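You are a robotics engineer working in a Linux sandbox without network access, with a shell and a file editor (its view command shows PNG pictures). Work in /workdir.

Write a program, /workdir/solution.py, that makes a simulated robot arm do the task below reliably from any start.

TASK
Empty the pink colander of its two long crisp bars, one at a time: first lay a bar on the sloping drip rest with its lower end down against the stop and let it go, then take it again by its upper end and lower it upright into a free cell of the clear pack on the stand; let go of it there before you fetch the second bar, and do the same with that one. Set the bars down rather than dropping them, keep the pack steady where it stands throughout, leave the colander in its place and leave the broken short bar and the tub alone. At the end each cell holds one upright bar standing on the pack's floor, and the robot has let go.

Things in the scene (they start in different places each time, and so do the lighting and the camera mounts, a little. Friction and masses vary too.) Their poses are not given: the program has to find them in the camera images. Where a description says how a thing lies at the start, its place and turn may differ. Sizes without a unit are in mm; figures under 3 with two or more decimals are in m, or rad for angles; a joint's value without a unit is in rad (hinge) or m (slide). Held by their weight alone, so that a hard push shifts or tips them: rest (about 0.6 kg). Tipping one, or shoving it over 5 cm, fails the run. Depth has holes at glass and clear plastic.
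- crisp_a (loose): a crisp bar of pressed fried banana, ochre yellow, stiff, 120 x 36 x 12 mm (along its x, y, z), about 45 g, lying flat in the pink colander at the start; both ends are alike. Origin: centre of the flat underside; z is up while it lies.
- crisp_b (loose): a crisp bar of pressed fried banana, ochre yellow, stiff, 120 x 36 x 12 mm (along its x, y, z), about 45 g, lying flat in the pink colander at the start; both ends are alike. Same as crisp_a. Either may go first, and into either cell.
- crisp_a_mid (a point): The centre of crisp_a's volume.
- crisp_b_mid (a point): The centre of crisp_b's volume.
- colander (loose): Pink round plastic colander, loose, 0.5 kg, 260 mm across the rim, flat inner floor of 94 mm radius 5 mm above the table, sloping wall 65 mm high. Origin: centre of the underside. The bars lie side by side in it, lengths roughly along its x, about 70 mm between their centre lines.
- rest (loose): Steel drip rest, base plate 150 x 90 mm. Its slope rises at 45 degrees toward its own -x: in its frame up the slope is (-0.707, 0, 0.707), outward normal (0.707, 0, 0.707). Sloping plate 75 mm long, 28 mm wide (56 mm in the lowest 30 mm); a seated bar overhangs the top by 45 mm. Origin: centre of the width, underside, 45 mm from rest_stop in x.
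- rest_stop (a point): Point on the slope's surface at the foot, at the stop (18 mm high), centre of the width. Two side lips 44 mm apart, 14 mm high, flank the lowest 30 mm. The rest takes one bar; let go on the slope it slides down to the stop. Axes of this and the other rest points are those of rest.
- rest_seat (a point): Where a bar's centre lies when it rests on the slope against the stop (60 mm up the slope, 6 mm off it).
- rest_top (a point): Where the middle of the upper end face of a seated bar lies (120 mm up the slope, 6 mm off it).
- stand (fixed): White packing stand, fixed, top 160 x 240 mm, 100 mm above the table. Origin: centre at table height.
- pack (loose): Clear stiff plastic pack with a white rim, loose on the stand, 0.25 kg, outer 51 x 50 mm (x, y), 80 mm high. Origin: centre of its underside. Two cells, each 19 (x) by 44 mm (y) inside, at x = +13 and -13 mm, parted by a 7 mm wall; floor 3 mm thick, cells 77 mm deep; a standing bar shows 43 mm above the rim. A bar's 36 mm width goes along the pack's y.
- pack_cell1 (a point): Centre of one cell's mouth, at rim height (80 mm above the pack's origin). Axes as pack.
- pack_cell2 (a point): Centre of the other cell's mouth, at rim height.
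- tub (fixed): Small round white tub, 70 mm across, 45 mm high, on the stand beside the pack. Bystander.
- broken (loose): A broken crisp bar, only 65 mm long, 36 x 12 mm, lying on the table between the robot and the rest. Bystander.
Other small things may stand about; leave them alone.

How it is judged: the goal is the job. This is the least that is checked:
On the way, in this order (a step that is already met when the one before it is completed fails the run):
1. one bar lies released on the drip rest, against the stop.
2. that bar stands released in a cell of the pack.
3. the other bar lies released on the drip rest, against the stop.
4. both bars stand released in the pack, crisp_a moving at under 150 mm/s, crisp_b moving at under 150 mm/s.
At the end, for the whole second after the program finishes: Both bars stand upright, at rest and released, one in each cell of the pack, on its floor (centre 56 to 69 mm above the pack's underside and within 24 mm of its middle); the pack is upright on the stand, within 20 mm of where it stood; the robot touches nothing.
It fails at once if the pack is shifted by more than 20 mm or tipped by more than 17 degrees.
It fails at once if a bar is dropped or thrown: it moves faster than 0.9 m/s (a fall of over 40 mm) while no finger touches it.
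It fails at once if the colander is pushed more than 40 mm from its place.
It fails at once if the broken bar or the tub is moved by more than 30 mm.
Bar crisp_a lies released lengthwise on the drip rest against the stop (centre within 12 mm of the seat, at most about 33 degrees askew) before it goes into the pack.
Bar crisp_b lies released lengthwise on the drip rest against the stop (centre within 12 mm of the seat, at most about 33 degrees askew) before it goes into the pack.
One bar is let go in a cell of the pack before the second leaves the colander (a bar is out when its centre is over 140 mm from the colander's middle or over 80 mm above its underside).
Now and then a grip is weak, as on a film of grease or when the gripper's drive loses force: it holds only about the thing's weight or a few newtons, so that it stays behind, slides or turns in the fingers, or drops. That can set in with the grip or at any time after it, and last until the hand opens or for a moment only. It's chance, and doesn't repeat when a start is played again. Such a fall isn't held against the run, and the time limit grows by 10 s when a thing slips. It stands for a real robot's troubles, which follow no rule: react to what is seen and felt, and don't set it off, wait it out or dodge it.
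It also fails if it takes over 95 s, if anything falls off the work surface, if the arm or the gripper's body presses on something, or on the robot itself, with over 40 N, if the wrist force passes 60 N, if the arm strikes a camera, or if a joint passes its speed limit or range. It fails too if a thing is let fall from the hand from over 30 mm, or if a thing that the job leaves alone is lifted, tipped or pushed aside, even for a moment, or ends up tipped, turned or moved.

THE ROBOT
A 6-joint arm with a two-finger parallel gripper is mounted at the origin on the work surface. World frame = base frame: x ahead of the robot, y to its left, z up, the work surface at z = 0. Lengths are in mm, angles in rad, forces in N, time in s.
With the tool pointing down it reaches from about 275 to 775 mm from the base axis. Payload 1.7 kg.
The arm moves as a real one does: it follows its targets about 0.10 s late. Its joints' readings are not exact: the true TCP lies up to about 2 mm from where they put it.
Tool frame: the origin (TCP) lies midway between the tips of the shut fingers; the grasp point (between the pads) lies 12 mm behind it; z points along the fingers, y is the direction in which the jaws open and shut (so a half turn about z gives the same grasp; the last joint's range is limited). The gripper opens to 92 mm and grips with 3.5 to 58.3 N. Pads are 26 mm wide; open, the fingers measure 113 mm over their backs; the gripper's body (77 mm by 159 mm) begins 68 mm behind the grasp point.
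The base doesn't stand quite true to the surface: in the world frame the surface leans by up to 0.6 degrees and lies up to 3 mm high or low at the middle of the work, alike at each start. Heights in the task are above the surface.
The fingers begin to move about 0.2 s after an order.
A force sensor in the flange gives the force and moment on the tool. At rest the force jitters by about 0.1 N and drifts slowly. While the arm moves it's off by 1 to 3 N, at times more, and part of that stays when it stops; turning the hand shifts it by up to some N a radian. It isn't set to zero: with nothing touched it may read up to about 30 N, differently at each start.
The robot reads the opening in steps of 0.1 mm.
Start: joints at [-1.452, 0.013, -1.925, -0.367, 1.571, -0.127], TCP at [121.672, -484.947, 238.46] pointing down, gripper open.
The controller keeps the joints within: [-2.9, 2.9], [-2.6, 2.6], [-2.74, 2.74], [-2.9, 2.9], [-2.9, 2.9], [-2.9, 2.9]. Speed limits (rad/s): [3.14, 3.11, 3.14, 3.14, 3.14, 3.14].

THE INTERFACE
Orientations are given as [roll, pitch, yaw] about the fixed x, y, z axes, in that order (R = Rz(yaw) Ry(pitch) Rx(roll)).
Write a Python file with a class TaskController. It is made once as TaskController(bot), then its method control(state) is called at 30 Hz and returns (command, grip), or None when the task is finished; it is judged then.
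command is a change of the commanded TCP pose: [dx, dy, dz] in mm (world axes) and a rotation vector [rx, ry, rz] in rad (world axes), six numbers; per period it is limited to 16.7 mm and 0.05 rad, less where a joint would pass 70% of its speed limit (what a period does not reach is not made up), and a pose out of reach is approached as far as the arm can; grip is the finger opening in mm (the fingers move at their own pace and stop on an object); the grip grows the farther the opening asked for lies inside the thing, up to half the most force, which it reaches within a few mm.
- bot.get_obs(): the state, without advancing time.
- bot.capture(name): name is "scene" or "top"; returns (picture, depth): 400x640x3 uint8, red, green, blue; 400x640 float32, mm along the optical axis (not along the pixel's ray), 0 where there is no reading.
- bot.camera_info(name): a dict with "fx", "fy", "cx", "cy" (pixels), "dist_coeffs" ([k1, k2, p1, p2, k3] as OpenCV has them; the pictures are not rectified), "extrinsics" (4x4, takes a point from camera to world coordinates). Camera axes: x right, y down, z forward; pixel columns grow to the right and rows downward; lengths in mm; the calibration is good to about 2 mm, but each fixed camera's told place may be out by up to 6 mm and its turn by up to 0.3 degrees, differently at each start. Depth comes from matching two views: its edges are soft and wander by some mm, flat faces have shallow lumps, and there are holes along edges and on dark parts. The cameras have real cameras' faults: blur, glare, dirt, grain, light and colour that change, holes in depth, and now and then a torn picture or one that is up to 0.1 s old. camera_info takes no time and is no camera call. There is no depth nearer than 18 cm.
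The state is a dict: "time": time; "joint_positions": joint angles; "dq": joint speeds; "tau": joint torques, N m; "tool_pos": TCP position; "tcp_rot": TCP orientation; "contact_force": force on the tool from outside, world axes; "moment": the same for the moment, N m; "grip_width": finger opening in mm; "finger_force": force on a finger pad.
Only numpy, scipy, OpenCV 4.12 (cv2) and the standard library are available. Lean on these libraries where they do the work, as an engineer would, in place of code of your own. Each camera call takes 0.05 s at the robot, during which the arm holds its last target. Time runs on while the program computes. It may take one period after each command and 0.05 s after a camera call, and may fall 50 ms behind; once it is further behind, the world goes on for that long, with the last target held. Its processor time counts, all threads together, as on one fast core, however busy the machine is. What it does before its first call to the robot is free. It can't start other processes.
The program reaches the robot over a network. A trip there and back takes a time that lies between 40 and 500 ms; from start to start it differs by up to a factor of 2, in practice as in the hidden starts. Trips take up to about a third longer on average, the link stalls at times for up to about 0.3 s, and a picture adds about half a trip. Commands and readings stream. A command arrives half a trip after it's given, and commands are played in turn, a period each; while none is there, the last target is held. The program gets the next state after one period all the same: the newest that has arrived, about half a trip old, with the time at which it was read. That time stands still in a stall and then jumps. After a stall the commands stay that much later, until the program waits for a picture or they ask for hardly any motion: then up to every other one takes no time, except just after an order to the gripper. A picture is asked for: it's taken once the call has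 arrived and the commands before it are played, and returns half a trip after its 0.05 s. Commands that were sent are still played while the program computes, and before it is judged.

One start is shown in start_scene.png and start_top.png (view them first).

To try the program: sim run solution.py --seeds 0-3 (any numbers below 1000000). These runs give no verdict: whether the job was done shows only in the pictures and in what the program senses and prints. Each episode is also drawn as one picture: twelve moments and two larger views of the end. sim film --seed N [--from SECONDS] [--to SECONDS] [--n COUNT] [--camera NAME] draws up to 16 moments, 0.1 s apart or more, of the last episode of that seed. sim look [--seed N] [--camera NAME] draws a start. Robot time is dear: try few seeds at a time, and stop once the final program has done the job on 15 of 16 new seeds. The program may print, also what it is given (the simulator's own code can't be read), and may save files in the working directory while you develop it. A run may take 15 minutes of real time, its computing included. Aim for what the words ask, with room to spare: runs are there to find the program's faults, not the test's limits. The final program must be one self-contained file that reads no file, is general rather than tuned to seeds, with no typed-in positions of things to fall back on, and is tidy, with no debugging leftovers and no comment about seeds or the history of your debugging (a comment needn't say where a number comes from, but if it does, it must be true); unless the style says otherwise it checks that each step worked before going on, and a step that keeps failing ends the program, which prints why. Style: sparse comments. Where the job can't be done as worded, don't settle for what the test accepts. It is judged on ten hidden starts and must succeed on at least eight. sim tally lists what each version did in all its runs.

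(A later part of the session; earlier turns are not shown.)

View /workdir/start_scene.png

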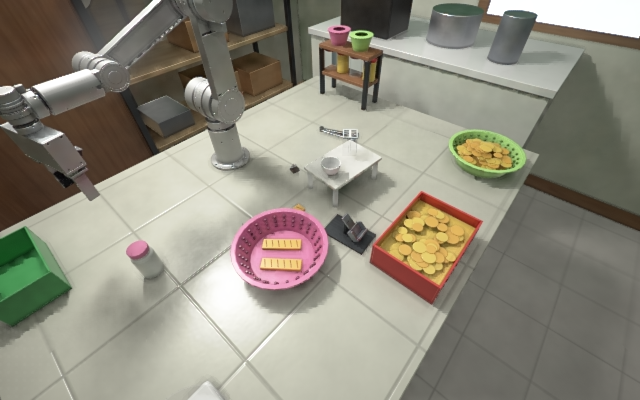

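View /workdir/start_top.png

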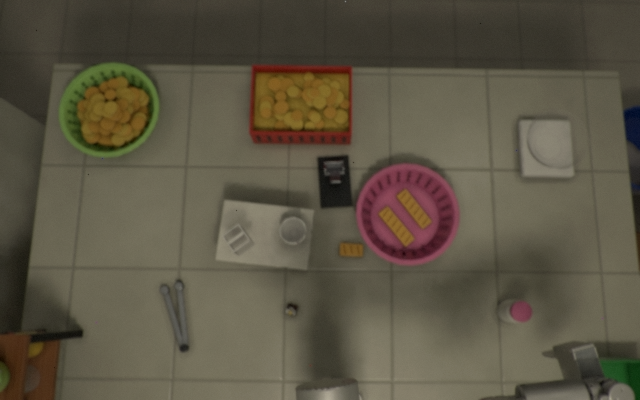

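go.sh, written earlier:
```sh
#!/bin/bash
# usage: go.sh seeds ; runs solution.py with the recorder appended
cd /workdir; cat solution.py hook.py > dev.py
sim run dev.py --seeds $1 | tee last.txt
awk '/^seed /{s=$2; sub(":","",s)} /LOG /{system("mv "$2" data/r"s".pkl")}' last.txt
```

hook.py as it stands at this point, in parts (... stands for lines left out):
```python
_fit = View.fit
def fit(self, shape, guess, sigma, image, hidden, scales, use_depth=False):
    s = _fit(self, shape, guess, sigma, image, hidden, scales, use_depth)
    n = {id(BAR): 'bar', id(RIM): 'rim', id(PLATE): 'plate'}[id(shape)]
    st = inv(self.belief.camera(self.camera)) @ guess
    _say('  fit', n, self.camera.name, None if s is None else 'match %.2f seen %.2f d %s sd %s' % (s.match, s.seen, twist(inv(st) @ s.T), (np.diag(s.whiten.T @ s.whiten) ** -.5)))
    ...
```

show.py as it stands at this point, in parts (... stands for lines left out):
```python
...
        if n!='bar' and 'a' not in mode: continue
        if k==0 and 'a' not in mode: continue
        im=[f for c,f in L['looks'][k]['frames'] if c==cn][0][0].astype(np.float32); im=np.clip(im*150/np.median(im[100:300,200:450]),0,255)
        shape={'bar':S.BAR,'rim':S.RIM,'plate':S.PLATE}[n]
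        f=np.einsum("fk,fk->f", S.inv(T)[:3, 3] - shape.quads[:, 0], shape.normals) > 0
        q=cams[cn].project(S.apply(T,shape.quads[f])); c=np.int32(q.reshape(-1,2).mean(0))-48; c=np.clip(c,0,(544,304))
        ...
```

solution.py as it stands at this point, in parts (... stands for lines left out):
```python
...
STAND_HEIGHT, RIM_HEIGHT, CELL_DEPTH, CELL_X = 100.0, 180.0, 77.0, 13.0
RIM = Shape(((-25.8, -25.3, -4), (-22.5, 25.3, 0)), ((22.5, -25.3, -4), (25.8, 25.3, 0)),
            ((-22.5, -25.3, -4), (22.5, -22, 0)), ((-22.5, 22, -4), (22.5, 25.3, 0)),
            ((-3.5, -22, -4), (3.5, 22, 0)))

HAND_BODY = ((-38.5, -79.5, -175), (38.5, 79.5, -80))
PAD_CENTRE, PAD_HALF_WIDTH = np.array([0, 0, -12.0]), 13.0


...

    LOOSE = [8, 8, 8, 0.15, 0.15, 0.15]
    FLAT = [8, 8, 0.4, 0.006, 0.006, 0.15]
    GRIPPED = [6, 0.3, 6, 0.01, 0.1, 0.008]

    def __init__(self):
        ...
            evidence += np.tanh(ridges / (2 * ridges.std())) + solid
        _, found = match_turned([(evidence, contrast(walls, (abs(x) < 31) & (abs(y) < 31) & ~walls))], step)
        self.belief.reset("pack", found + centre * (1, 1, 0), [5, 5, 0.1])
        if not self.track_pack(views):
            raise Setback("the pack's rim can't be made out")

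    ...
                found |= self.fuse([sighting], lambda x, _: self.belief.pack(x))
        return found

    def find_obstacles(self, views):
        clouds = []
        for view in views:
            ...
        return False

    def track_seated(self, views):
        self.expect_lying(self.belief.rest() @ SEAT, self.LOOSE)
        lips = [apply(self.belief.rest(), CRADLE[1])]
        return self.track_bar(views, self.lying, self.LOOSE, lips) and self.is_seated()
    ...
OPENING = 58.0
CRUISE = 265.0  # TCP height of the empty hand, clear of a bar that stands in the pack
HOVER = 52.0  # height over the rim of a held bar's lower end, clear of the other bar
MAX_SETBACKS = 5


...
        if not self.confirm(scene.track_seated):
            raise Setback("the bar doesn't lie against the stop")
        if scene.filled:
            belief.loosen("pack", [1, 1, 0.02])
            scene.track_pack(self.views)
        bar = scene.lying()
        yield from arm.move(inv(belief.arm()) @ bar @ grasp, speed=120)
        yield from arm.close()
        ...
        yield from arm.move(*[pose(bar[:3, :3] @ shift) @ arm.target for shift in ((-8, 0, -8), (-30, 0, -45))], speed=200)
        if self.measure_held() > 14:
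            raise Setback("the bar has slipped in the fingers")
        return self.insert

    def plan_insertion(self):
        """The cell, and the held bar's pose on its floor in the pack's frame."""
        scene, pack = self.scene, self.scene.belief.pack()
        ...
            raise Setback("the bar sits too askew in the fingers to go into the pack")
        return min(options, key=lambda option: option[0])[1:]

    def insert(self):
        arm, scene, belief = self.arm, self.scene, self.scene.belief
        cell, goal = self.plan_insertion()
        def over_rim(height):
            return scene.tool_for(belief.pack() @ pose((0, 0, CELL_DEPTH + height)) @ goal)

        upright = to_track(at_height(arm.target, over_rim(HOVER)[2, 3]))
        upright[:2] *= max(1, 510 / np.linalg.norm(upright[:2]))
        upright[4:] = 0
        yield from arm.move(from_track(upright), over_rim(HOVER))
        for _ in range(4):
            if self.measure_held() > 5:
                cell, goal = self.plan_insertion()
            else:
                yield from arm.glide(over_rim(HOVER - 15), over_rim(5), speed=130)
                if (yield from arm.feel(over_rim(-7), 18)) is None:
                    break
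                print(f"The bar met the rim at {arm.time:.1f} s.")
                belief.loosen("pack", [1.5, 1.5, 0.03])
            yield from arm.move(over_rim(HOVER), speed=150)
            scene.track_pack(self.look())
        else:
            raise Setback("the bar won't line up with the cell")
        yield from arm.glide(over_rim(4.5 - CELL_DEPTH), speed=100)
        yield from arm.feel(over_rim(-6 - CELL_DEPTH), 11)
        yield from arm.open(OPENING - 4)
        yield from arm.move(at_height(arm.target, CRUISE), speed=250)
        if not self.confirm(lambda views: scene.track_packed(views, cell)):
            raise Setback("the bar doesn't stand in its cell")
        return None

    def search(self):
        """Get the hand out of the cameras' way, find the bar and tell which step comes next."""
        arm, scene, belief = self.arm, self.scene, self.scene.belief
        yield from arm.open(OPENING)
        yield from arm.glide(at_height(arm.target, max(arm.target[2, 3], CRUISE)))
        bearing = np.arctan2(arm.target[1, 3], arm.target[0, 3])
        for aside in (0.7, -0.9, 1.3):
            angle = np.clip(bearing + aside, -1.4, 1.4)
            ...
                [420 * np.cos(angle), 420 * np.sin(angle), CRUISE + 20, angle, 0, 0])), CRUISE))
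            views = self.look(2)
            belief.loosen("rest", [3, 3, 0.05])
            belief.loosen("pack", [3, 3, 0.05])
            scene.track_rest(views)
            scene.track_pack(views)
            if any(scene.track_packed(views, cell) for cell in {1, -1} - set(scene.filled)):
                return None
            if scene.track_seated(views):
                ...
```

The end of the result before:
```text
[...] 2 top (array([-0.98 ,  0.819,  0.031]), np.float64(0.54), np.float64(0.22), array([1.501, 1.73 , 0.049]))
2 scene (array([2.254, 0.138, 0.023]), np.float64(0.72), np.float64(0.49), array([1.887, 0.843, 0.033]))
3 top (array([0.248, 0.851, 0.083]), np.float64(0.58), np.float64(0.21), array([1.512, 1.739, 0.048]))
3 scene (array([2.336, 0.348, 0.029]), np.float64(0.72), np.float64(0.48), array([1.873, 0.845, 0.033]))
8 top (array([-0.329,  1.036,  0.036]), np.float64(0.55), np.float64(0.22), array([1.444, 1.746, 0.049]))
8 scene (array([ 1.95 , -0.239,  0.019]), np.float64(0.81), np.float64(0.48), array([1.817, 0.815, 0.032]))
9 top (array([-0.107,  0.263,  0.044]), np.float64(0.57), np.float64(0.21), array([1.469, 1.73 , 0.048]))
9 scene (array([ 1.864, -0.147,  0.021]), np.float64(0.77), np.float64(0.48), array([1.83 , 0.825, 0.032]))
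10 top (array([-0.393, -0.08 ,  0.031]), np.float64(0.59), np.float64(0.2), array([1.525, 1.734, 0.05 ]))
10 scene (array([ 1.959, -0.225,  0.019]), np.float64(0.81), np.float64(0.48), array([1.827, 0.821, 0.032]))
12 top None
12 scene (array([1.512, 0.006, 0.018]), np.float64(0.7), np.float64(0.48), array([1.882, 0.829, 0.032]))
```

```bash
cd /workdir; cat > ed.py <<'E'
class Ed:
    def __init__(s,f='solution.py'): s.f=f; s.s=open(f).read()
    def rep(s,a,b):
        assert s.s.count(a)==1,(a,s.s.count(a)); s.s=s.s.replace(a,b)
    def span(s,a,b,new):
        i=s.s.index(a); j=s.s.index(b,i) if b else len(s.s); s.s=s.s[:i]+new+s.s[j:]
    def save(s): open(s.f,'w').write(s.s)
E
python3 - <<'E'
from ed import Ed
e=Ed()
e.rep("""            ((-3.5, -22, -4), (3.5, 22, 0)))
""","""            ((-3.5, -22, -4), (3.5, 22, 0)))
RIM_BOX = corners((-25.5, -25, -5), (25.5, 25, 0))
PACK = Shape(((-25.5, -25, STAND_HEIGHT - RIM_HEIGHT), (25.5, 25, 0)))
""")
e.span("        if not self.track_pack(views):","    def find_obstacles",'''        if not self.track_rim(views):
            raise Setback("the pack's rim can't be made out")
        self.track_walls(views)

    def track_rim(self, views):
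        found = False
        for view in views:
            hidden = grow(view.yellow, 2)
            sighting = view.fit(RIM, self.belief.pack(), [4, 4, 1, 0.01, 0.01, 0.1], view.grey, hidden, (2.5, 1.5))
            if sighting and sighting.match > 0.4 and sighting.seen > 0.7:
                found |= self.fuse([sighting], lambda x, _: self.belief.pack(x))
        return found

    def track_walls(self, views):
        """Fit the hole that the clear walls leave in the stand's depth; shadows don't disturb it."""
        sightings = []
        for view in views:
            hidden = grow(view.outline([apply(self.belief.pack(), RIM_BOX)]), 2)
            hidden |= grow(view.valid & (np.abs(view.height - STAND_HEIGHT) > 20), 3)
            sighting = view.fit(PACK, self.belief.pack(), [6, 6, 0.5, 0.005, 0.005, 0.1],
                                np.float32(~view.valid), hidden, (4, 2.5))
            if sighting and sighting.match > 0.45:
                sightings.append(sighting)
        return self.fuse(sightings, lambda x, _: self.belief.pack(x))

    def track_pack(self, views, shift):
        """Measure the pack again, allowing that it may have shifted by about so much."""
        self.belief.loosen("pack", [shift, shift, shift / 50])
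        self.track_walls(views)
        if not self.filled:
            self.track_rim(views)

''')
e.rep("    GRIPPED = [","    SEATED = [2.5, 3, 1.2, 0.01, 0.01, 0.05]\n    GRIPPED = [")
e.rep("""self.expect_lying(self.belief.rest() @ SEAT, self.LOOSE)""","""self.expect_lying(self.belief.rest() @ SEAT, self.SEATED)""")
e.rep("""            belief.loosen("pack", [1, 1, 0.02])
            scene.track_pack(self.views)
""","""            scene.track_pack(self.views, 0.7)
""")
e.rep("""            belief.loosen("pack", [3, 3, 0.05])
""","")
e.rep("scene.track_pack(views)\n","scene.track_pack(views, 2)\n")
e.span("        for _ in range(4):\n            if self.measure_held() > 5","        yield from arm.glide(over_rim(4.5",'''        for _ in range(4):
            if self.measure_held() < 5:
                break
            cell, goal = self.plan_insertion()
            yield from arm.move(over_rim(HOVER), speed=150)
        else:
            raise Setback("the bar keeps moving in the fingers")
        yield from arm.glide(over_rim(HOVER - 15), over_rim(5), speed=130)
        centred = goal
        for nudge in NUDGES:
            goal = pose((*nudge, 0)) @ centred
            if any(nudge):
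                yield from arm.move(at_height(arm.target, over_rim(5)[2, 3]), over_rim(5), speed=60)
            if (yield from arm.feel(over_rim(-7), 18)) is None:
                break
            print(f"The bar met the rim at {arm.time:.1f} s.")
            if not any(nudge):
                yield from arm.move(over_rim(HOVER), speed=150)
                if self.measure_held() > 3:
                    return self.insert
                yield from arm.glide(over_rim(5), speed=130)
        else:
            yield from arm.move(over_rim(HOVER), speed=150)
            raise Setback("the bar won't go into the cell")
        belief.block("pack")[:2] += belief.pack()[:2, :2] @ nudge
        goal = centred
''')
e.rep("""        upright = to_track(at_height(arm.target, over_rim(HOVER)[2, 3]))
        upright[:2] *= max(1, 510 / np.linalg.norm(upright[:2]))
        upright[4:] = 0
        yield from arm.move(from_track(upright), over_rim(HOVER))
""","""        yield from arm.move(over_rim(HOVER))
""")
e.rep("""        return self.insert

    def plan_insertion""","""        upright = to_track(at_height(arm.target, RIM_HEIGHT + HOVER + 90))
        upright[:2] *= max(1, 510 / np.linalg.norm(upright[:2]))
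        upright[4:] = 0
        return lambda: self.insert(from_track(upright))

    def plan_insertion""")
e.rep("def insert(self):","def insert(self, *way):")
e.rep("yield from arm.move(over_rim(HOVER))\n","yield from arm.move(*way, over_rim(HOVER))\n")
e.rep("MAX_SETBACKS = 5","NUDGES = [(0, 0), (3.5, 0), (-3.5, 0), (0, 4), (0, -4)]  # tried in turn when a bar meets the rim\nMAX_SETBACKS = 5")
e.save()
h=Ed('hook.py'); h.rep("id(PLATE): 'plate'","id(PLATE): 'plate', id(PACK): 'walls'"); h.save()
h=Ed('show.py'); h.rep("'plate':S.PLATE","'plate':S.PLATE,'walls':S.PACK"); h.save()
E
./go.sh 1,2,6,7; for s in 1 2 6 7; do echo "== $s"; python3 show.py $s eq | grep -E 'feel|chi|^\[|==|walls' | cut -c1-150 | tail -n +12; done
```

```text
seed 1: ran (52.36 s, 2.09 s of it while the program computed)
  peaks (forces smoothed over 0.04 s; joint_speed as a share of its limit): {'wrist_N': 11.99, 'joint_speed': 0.65}
  printed:
    Both bars stand in the pack at 50.9 s.
    LOG data/run_214641_242087.pkl
seed 2: ran (63.68 s, 2.67 s of it while the program computed)
  peaks (forces smoothed over 0.04 s; joint_speed as a share of its limit): {'wrist_N': 8.63, 'joint_speed': 0.65}
  printed:
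    Setback at 18.9 s: the bar is gone from the fingers
    Both bars stand in the pack at 62.2 s.
    LOG data/run_214654_253503.pkl
seed 6: stopped at 93.54 s: the program stopped with an error, or used up its computing time (93.54 s, 3.7 s of it while the program computed)
  peaks (forces smoothed over 0.04 s; joint_speed as a share of its limit): {'wrist_N': 15.96, 'joint_speed': 0.65}
  printed:
    Traceback (most recent call last):
      File "/workdir/dev.py", line 1216, in control
        s.saved = 1; s.dump()
                     ~~~~~~^^
      File "/workdir/dev.py", line 1224, in dump
        _pk.dump(_LOG, open(name, 'wb')); print('LOG', name)
        ~~~~~~~~^^^^^^^^^^^^^^^^^^^^^^^^
    OSError: [Errno 27] File too large
    Setback at 27.2 s: the bar doesn't stand in its cell
    Setback at 39.7 s: the bar is gone from the fingers
    The bar met the rim at 87.3 s.
    The bar met the rim at 90.2 s.
    The bar met the rim at 91.5 s.
    The bar met the rim at 92.8 s.
seed 7: ran (54.04 s, 2.08 s of it while the program computed)
  peaks (forces smoothed over 0.04 s; joint_speed as a share of its limit): {'wrist_N': 11.45, 'joint_speed': 0.66}
  printed:
    Both bars stand in the pack at 52.6 s.
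    LOG data/run_214644_238925.pkl
seed 1 drawn, picture: /workdir/pics/film_17_1.png
seed 2 drawn, picture: /workdir/pics/film_17_2.png
seed 6 drawn, picture: /workdir/pics/film_17_6.png
seed 7 drawn, picture: /workdir/pics/film_17_7.png
4 run
== 1
4.70 feel from t=3.97 15.0 None
5.43 feel from t=4.70 14.0 6.24 [ 541.699 -266.429    3.611]
5.43   chi 0.0 bar [0.384 0.213 0.071 0.    0.001 0.   ] arm [-0.   -0.    0.05] pack [528.114 395.554  -1.461]
7.85   chi 0.1 bar [-1.088 -0.002 -0.014 -0.     0.001  0.   ] arm [-0.005  0.03   0.052] pack [528.134 395.322  -1.461]
7.85 == lay
10.54   chi 4.4 bar [ 1.223  0.001 -0.787 -0.001  0.002  0.001] arm [-0.007  0.27   0.054] pack [528.478 393.819  -1.461]
12.07 feel from t=11.30 10.4 4.20 [592.555 -67.713  78.859]
12.91 == take
15.12   chi 2.0 bar [-1.556 -0.441  0.001  0.002  0.    -0.003] arm [0.082 0.241 0.048] pack [528.756 393.648  -1.461]
17.90   chi 2.9 bar [-0.308 -0.097  0.603 -0.    -0.005 -0.   ] arm [-0.116  0.601 -0.01 ] pack [529.5   392.703  -1.461]
17.90 == insert
21.09   chi 4.1 bar [-1.042 -0.134  0.551 -0.001  0.003  0.001] arm [0.061 0.423 0.191] pack [529.193 392.72   -1.461]
22.78 feel from t=21.98 12.0 None
24.35 feel from t=23.78 10.5 3.18 [530.175 377.127 192.899]
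25.83   chi 12.8 bar [-4.39   0.276 -2.93   0.066  0.17  -0.051] arm [0.061 0.291 0.175] pack [529.204 392.541  -1.461]
25.83   chi 0.5 bar [-2.601 -0.018 -0.022 -0.    -0.    -0.002] arm [0.043 0.32  0.173] pack [529.188 392.584  -1.461]
25.83 == pick
29.51 feel from t=28.70 15.0 None
29.96 feel from t=29.51 5.0 None
32.11   chi 1.0 bar [-0.143  0.01  -0.189  0.    -0.005 -0.002] arm [-0.006  0.306  0.225] pack [529.185 392.573  -1.461]
32.11 == lay
34.73   chi 5.4 bar [-0.405  0.045 -0.119  0.001 -0.009 -0.003] arm [0.014 0.09  0.238] pack [529.142 392.614  -1.461]
36.58 feel from t=35.48 10.4 6.50 [594.03  -68.461  75.566]
37.41 == take
39.84   chi 1.3 bar [-1.308  0.371  0.071  0.002  0.    -0.01 ] arm [0.13  0.104 0.237] pack [529.284 392.611  -1.461]
39.84   fit walls top match 0.55 seen 0.26 d [ 1.275  0.076  0.003 -0.    -0.     0.009]
39.84   fit walls scene match 0.82 seen 0.26 d [-0.235  0.861  0.003  0.     0.    -0.006]
39.84   chi 0.9 bar [-1.311  0.374  0.074  0.002  0.    -0.01 ] arm [0.128 0.101 0.233] pack [529.625 392.435  -1.462]
42.73   chi 1.7 bar [-0.749 -0.07   0.47   0.     0.01  -0.002] arm [-0.083  0.479  0.238] pack [529.634 392.326  -1.462]
42.73 == insert
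45.88   chi 5.2 bar [-0.782 -0.008  0.748  0.001  0.019 -0.001] arm [-0.353  0.604  0.463] pack [529.87  392.296  -1.462]
47.61 feel from t=46.74 12.0 None
49.26 feel from t=48.62 10.5 4.07 [528.542 401.942 192.03 ]
50.86   chi 1.2 bar [ 0.524  0.424  2.219 -0.003  0.011  0.045] arm [-0.391  0.702  0.469] pack [529.824 392.408  -1.462]
[-1.45 -0.06 -2.16 -2.31  1.46 -0.22] [ 0.55  1.03 -0.68  0.56  1.79  2.01] [0.96 1.31 1.86 2.06 0.33 2.02]
== 2
5.98 feel from t=5.18 15.0 None
6.88 feel from t=5.98 14.0 8.42 [454.505 389.651   5.437]
6.88   chi 1.7 bar [ 0.064 -0.32   0.055 -0.    -0.     0.   ] arm [-0.001 -0.001  0.299] pack [ 415.465 -317.353   -1.724]
9.21   chi 4.1 bar [ 1.58  -0.003  0.121 -0.     0.014 -0.002] arm [0.028 0.034 0.284] pack [ 415.291 -317.569   -1.724]
9.21 == lay
11.78   chi 10.2 bar [-1.795  0.052  0.154 -0.     0.002 -0.002] arm [0.072 0.133 0.739] pack [ 413.968 -318.465   -1.722]
13.47 feel from t=12.57 10.4 3.49 [537.105  12.303  76.658]
14.28 == take
16.39   chi 1.1 bar [ 0.218  0.22   0.016 -0.001  0.001 -0.016] arm [0.069 0.148 0.744] pack [ 413.91  -318.399   -1.722]
18.94 == search
22.36   chi 1.3 bar [0. 0. 0. 0. 0. 0.] arm [0.071 0.147 0.747] pack [ 413.91  -318.395   -1.722]
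22.36   chi 1.0 bar [0. 0. 0. 0. 0. 0.] arm [0.064 0.152 0.732] pack [ 413.938 -318.431   -1.722]
22.36   fit walls top match 0.60 seen 0.19 d [ 0.51  -1.312  0.002 -0.    -0.     0.014]
22.36   fit walls scene match 0.73 seen 0.45 d [-0.556 -1.113  0.003 -0.     0.     0.002]
22.36   chi 0.7 bar [0. 0. 0. 0. 0. 0.] arm [0.063 0.153 0.732] pack [ 413.049 -318.074   -1.714]
22.36   chi 1.2 bar [0. 0. 0. 0. 0. 0.] arm [0.058 0.156 0.729] pack [ 412.989 -318.679   -1.713]
22.36   chi 3.7 bar [0. 0. 0. 0. 0. 0.] arm [0.059 0.16  0.738] pack [ 413.75  -318.54    -1.719]
22.36   chi 11.0 bar [ 1.298 -0.584  1.067 -0.001  0.006  0.003] arm [0.221 0.092 0.75 ] pack [ 414.182 -318.677   -1.719]
24.46 == take
26.23   chi 3.2 bar [ 2.045 -0.198 -0.224 -0.001 -0.    -0.002] arm [0.103 0.099 0.751] pack [ 413.824 -318.578   -1.719]
28.96   chi 3.5 bar [-0.665 -0.02  -0.729 -0.001  0.007  0.002] arm [0.134 0.154 0.934] pack [ 413.693 -318.497   -1.719]
28.96 == insert
32.38   chi 2.7 bar [-0.803 -0.022 -2.096  0.001  0.007  0.002] arm [-0.227 -0.093  0.919] pack [ 413.985 -318.396   -1.718]
34.02 feel from t=33.26 12.0 None
35.68 feel from t=35.02 10.5 3.59 [ 411.995 -330.568  187.061]
37.21   chi 49.9 bar [0. 0. 0. 0. 0. 0.] arm [-0.227 -0.093  0.919] pack [ 413.985 -318.396   -1.718]
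37.94   chi 0.3 bar [ 0.666  0.468  0.655  0.001  0.004 -0.026] arm [-0.234 -0.07   0.922] pack [ 413.953 -318.356   -1.718]
37.94   chi 0.6 bar [-1.526 -1.053 -0.061  0.     0.     0.   ] arm [-0.217 -0.07   0.919] pack [ 413.965 -318.342   -1.718]
37.94 == pick
41.80 feel from t=41.07 15.0 None
42.27 feel from t=41.80 5.0 None
44.38   chi 1.3 bar [ 0.558  0.014 -0.757 -0.     0.006  0.   ] arm [-0.037 -0.131  1.125] pack [ 413.919 -318.335   -1.718]
44.38 == lay
46.96   chi 2.9 bar [ 0.068  0.02  -1.082  0.    -0.003 -0.001] arm [ 0.215 -0.157  1.429] pack [ 413.844 -318.26    -1.718]
48.60 feel from t=47.69 10.4 3.71 [531.061  14.455  75.953]
49.43 == take
51.57   chi 1.8 bar [-0.529 -0.112  0.049 -0.001  0.001 -0.01 ] arm [ 0.252 -0.172  1.431] pack [ 413.871 -318.267   -1.718]
51.57   fit walls top match 0.60 seen 0.15 d [ 1.497  0.223  0.005 -0.    -0.     0.009]
51.57   fit walls scene match 0.76 seen 0.44 d [-0.606 -0.924  0.002  0.     0.001 -0.002]
51.57   chi 1.4 bar [-0.512 -0.106  0.049 -0.001  0.001 -0.01 ] arm [ 0.248 -0.17   1.426] pack [ 413.752 -318.215   -1.715]
54.23   chi 2.0 bar [-0.585  0.055  0.237 -0.    -0.005  0.002] arm [ 0.074 -0.385  1.514] pack [ 413.738 -318.157   -1.715]
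54.23 == insert
57.55   chi 2.3 bar [-0.74   0.077 -0.339  0.002  0.006  0.004] arm [-0.281 -0.478  1.509] pack [ 413.893 -318.158   -1.715]
59.20 feel from t=58.41 12.0 None
60.74 feel from t=60.21 10.5 2.99 [ 414.961 -306.361  186.918]
62.22   chi 0.4 bar [ 0.019 -0.254  0.569  0.016  0.001 -0.033] arm [-0.27  -0.46   1.508] pack [ 413.905 -318.138   -1.715]
[-1.45 -0.59 -2.46 -2.52  1.4  -0.16] [ 0.62  1.06 -1.12  0.39  1.65  0.95] [1.31 1.52 1.62 2.06 0.44 0.7 ]
== 6
== 7
4.33 feel from t=3.55 15.0 None
5.17 feel from t=4.33 14.0 7.41 [ 369.987 -313.205    3.233]
5.17   chi 0.5 bar [-0.101  0.237 -0.02   0.001 -0.    -0.   ] arm [-0.001 -0.     0.165] pack [472.098 443.37   -1.625]
7.56   chi 1.0 bar [ 0.404  0.024 -0.215  0.001 -0.008 -0.001] arm [-0.159 -0.067  0.178] pack [473.316 443.877  -1.625]
7.56 == lay
10.50   chi 1.6 bar [-0.927  0.053 -0.681  0.001 -0.01  -0.003] arm [-0.026 -0.295  0.229] pack [472.375 445.204  -1.625]
12.54 feel from t=11.27 10.4 3.75 [562.728  71.036  77.316]
13.50 == take
15.81   chi 1.3 bar [-1.318  0.427  0.102  0.002  0.    -0.005] arm [ 0.088 -0.255  0.219] pack [472.633 445.187  -1.625]
18.50   chi 6.1 bar [-1.034 -0.071  1.27  -0.     0.008 -0.001] arm [-0.24   0.013  0.122] pack [473.612 444.217  -1.625]
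18.50 == insert
21.74   chi 8.1 bar [-1.924  0.114 -0.135  0.     0.015 -0.   ] arm [-0.348  0.381 -0.06 ] pack [473.873 443.929  -1.625]
23.52 feel from t=22.61 12.0 None
25.15 feel from t=24.52 10.5 3.82 [472.838 430.231 190.315]
26.65   chi 7.6 bar [-0.49   1.527  0.22  -0.003  0.033 -0.011] arm [-0.421  0.341 -0.023] pack [473.89  443.979  -1.625]
26.65   chi 0.3 bar [-1.165  2.409 -0.036  0.    -0.     0.001] arm [-0.444  0.345 -0.022] pack [473.867 443.991  -1.625]
26.65 == pick
30.88 feel from t=30.12 15.0 None
31.35 feel from t=30.88 5.0 None
33.61   chi 4.8 bar [-0.984 -0.024  0.224  0.001 -0.022 -0.005] arm [-0.401  0.55  -0.095] pack [473.926 443.932  -1.625]
33.61 == lay
36.41   chi 14.7 bar [-1.851  0.142  0.76   0.002 -0.051 -0.002] arm [-0.513 -0.286 -0.338] pack [473.76  444.135  -1.625]
38.36 feel from t=37.20 10.4 7.02 [564.569  69.946  75.562]
39.19 == take
41.47   chi 0.9 bar [-0.678  1.542  0.229  0.002 -0.     0.006] arm [-0.403 -0.173 -0.332] pack [473.878 444.254  -1.625]
41.47   fit walls top match 0.51 seen 0.23 d [-0.277 -0.037  0.005 -0.     0.     0.01 ]
41.47   fit walls scene match 0.81 seen 0.35 d [ 1.745 -0.705 -0.01   0.    -0.    -0.003]
41.47   chi 0.8 bar [-0.667  1.535  0.224  0.002 -0.     0.006] arm [-0.407 -0.167 -0.339] pack [473.588 444.167  -1.622]
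44.46   chi 5.1 bar [-1.746 -0.077  1.268 -0.001  0.009 -0.003] arm [-0.873  0.262 -0.344] pack [473.666 444.001  -1.622]
44.46 == insert
47.66   chi 3.6 bar [-2.517  0.033  0.859 -0.001  0.011 -0.004] arm [-0.624  0.391 -0.259] pack [473.616 443.87   -1.622]
49.38 feel from t=48.55 12.0 None
50.98 feel from t=50.39 10.5 3.49 [474.023 457.033 190.306]
52.57   chi 16.4 bar [-1.155  1.677  2.07  -0.037 -0.015 -0.022] arm [-0.681  0.462 -0.23 ] pack [473.572 443.992  -1.622]
[-1.45 -0.23 -2.34 -2.43  1.48 -0.87] [ 0.67  1.04 -0.95  0.44  1.63  0.46] [1.05 1.41 1.9  2.06 0.28 0.88]
Traceback (most recent call last):
  File "/workdir/show.py", line 4, in <module>
    L=pickle.load(open('data/r%s.pkl'%sys.argv[1],'rb')); mode=sys.argv[2] if len(sys.argv)>2 else 'e'
                  ~~~~^^^^^^^^^^^^^^^^^^^^^^^^^^^^^^^^^
FileNotFoundError: [Errno 2] No such file or directory: 'data/r6.pkl'
```

View /workdir/pics/film_17_6.png

```bash
cd /workdir; ls -la data/run_*; rm data/run_*; sim film --seed 6 --from 22 --to 42 --n 16; python3 show.py 2 s 16.5 19.1 | awk 'NR%3==0'; python3 show.py 2 p
```

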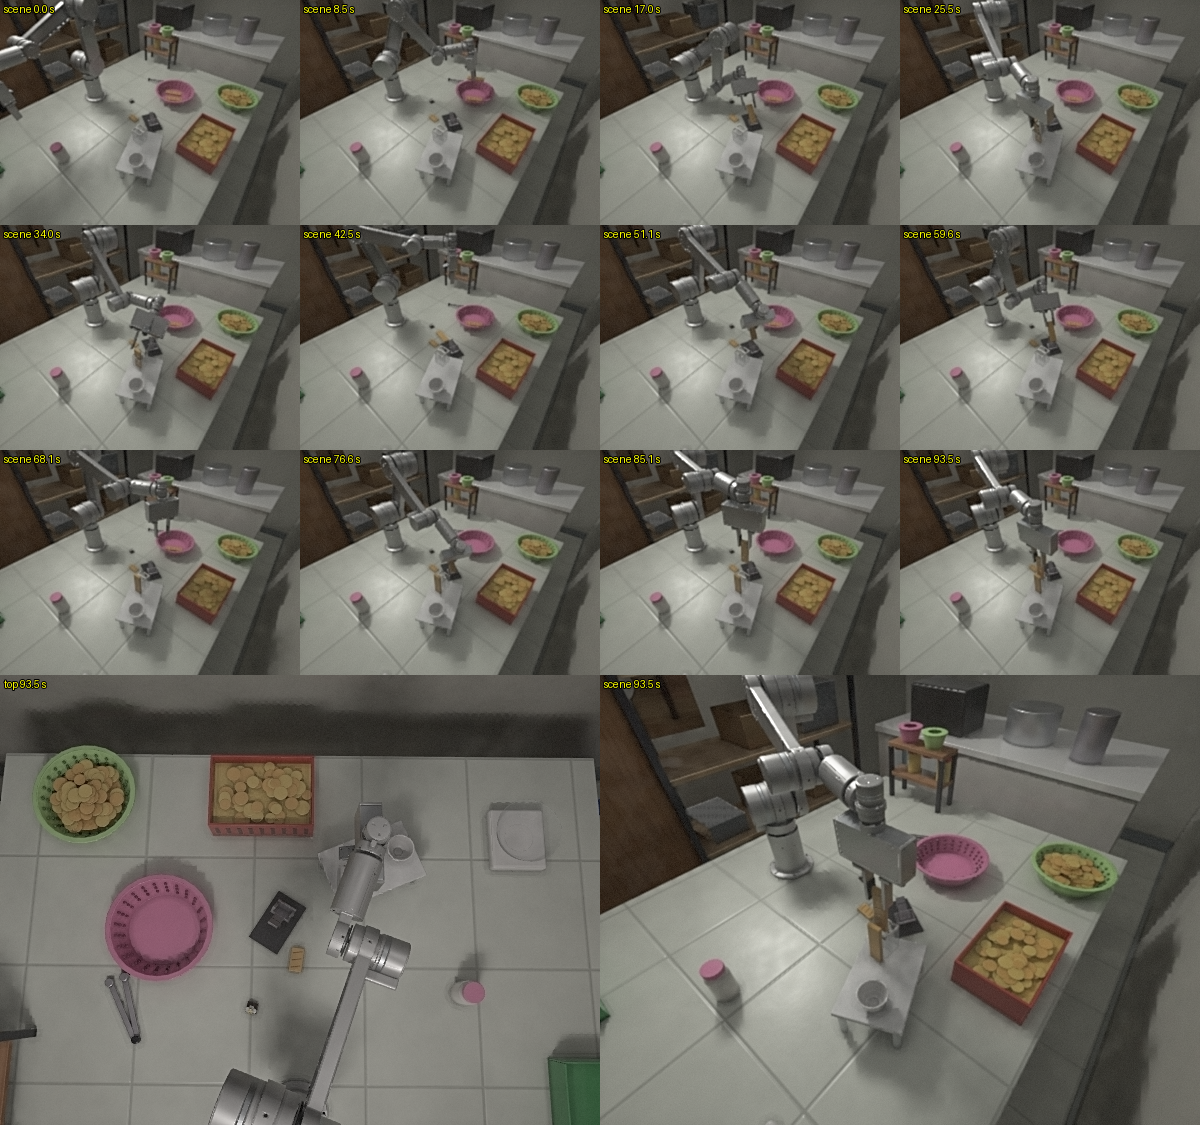

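```text
-rw-r--r-- 1 agent agent 67108864 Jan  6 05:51 data/run_214673_279224.pkl
picture: /workdir/pics/part_1_6.png
16.55 [529.43  14.11 125.06] [-0.35  0.43 -3.28] [-0.06 -0.05  0.19] w 58.0 g 58 ff 0.0 dq 0.002
16.67 [529.64  14.15 125.78] [ -1.88   0.62 -13.08] [-0.42 -0.04 -0.79] w 58.0 g 58 ff 0.0 dq 0.062
16.77 [529.92  14.44 125.43] [ -3.87   0.63 -24.54] [-1.25 -0.67  1.6 ] w 58.0 g 58 ff 0.0 dq 0.278
16.79 [529.76  14.73 123.82] [ -5.09   0.58 -32.44] [-0.74 -0.59  0.94] w 58.0 g 58 ff 0.0 dq 0.360
16.97 [526.53  16.69 102.91] [ -2.37  -1.3  -14.98] [-0.04 -0.25 -0.7 ] w 58.0 g 58 ff 0.0 dq 0.249
17.07 [525.78  17.08  99.77] [ -1.63  -1.69 -11.95] [-0.61  0.58  0.78] w 58.0 g 58 ff 0.0 dq 0.243
17.17 [525.4   16.84  94.71] [-1.25 -1.45 -6.89] [-1.96 -0.14  0.9 ] w 58.0 g 58 ff 0.0 dq 0.293
17.27 [524.21  16.27  88.1 ] [-0.07 -0.88 -0.27] [-0.42  0.07  0.13] w 58.0 g 58 ff 0.0 dq 0.078
17.37 [524.03  15.79  87.72] [ 0.11 -0.4   0.1 ] [-0.88  0.57  1.2 ] w 58.0 g 26 ff 0.0 dq 0.009
17.46 [524.05  15.52  87.76] [ 0.1  -0.13  0.06] [-0.64  0.3   0.18] w 58.0 g 26 ff 0.0 dq 0.005
17.57 [524.05  15.32  87.76] [0.09 0.07 0.07] [-0.64  0.21  0.25] w 58.0 g 26 ff 0.0 dq 0.003
17.67 [524.05  15.23  87.75] [0.09 0.17 0.07] [-0.65 -0.04  0.19] w 41.5 g 26 ff 0.0 dq 0.001
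17.77 [524.06  15.22  87.76] [0.08 0.17 0.07] [-0.45  0.36  0.38] w 35.9 g 26 ff 29.1 dq 0.001
17.87 [524.06  15.21  87.76] [0.08 0.18 0.21] [-0.37  0.54  0.59] w 35.9 g 26 ff 29.1 dq 0.002
17.97 [524.06  15.14  87.76] [0.07 0.23 1.82] [-0.57 -0.09  0.63] w 36.0 g 26 ff 4.5 dq 0.001
18.07 [524.29  15.12  88.44] [-0.18  0.2   4.69] [-0.37 -0.1   0.81] w 36.0 g 26 ff 4.1 dq 0.032
18.17 [524.74  15.06  91.36] [-0.35  0.1   6.8 ] [0.16 0.16 0.45] w 36.0 g 26 ff 4.1 dq 0.116
18.27 [524.45  15.03  94.98] [ 1.8  -0.51 13.02] [-0.04  0.47  0.11] w 36.0 g 26 ff 4.1 dq 0.191
18.37 [524.64  14.87  99.68] [ 4.99 -1.47 22.74] [-1.52  0.36  0.1 ] w 36.0 g 26 ff 4.1 dq 0.305
18.47 [526.39  14.2  108.91] [ 6.27 -1.8  26.22] [-0.84  0.72 -0.42] w 35.9 g 26 ff 4.1 dq 0.534
18.57 [529.81  13.07 123.71] [ 4.13 -1.09 16.8 ] [-0.65  1.36 -0.66] w 28.3 g 26 ff 0.0 dq 0.634
18.67 [533.2   12.09 138.51] [ 0.84 -0.14  2.37] [ 0.18 -0.96  0.76] w 26.2 g 26 ff 0.0 dq 0.411
18.76 [534.69  11.7  144.92] [-0.66  0.25 -4.04] [-1.28  0.84  0.42] w 26.1 g 26 ff 0.0 dq 0.086
18.87 [534.7   11.67 144.29] [-0.66  0.28 -3.41] [-0.53  0.74  0.48] w 25.9 g 26 ff 0.0 dq 0.009
18.97 [534.49  11.68 143.21] [-0.45  0.27 -2.33] [-1.    1.17  0.24] w 25.9 g 58 ff 0.0 dq 0.022
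18.97 [534.49  11.68 143.21] [-0.45  0.27 -2.33] [-1.    1.17  0.24] w 25.9 g 58 ff 0.0 dq 0.022
```

View /workdir/pics/part_1_6.png

View /workdir/pics/fit.png

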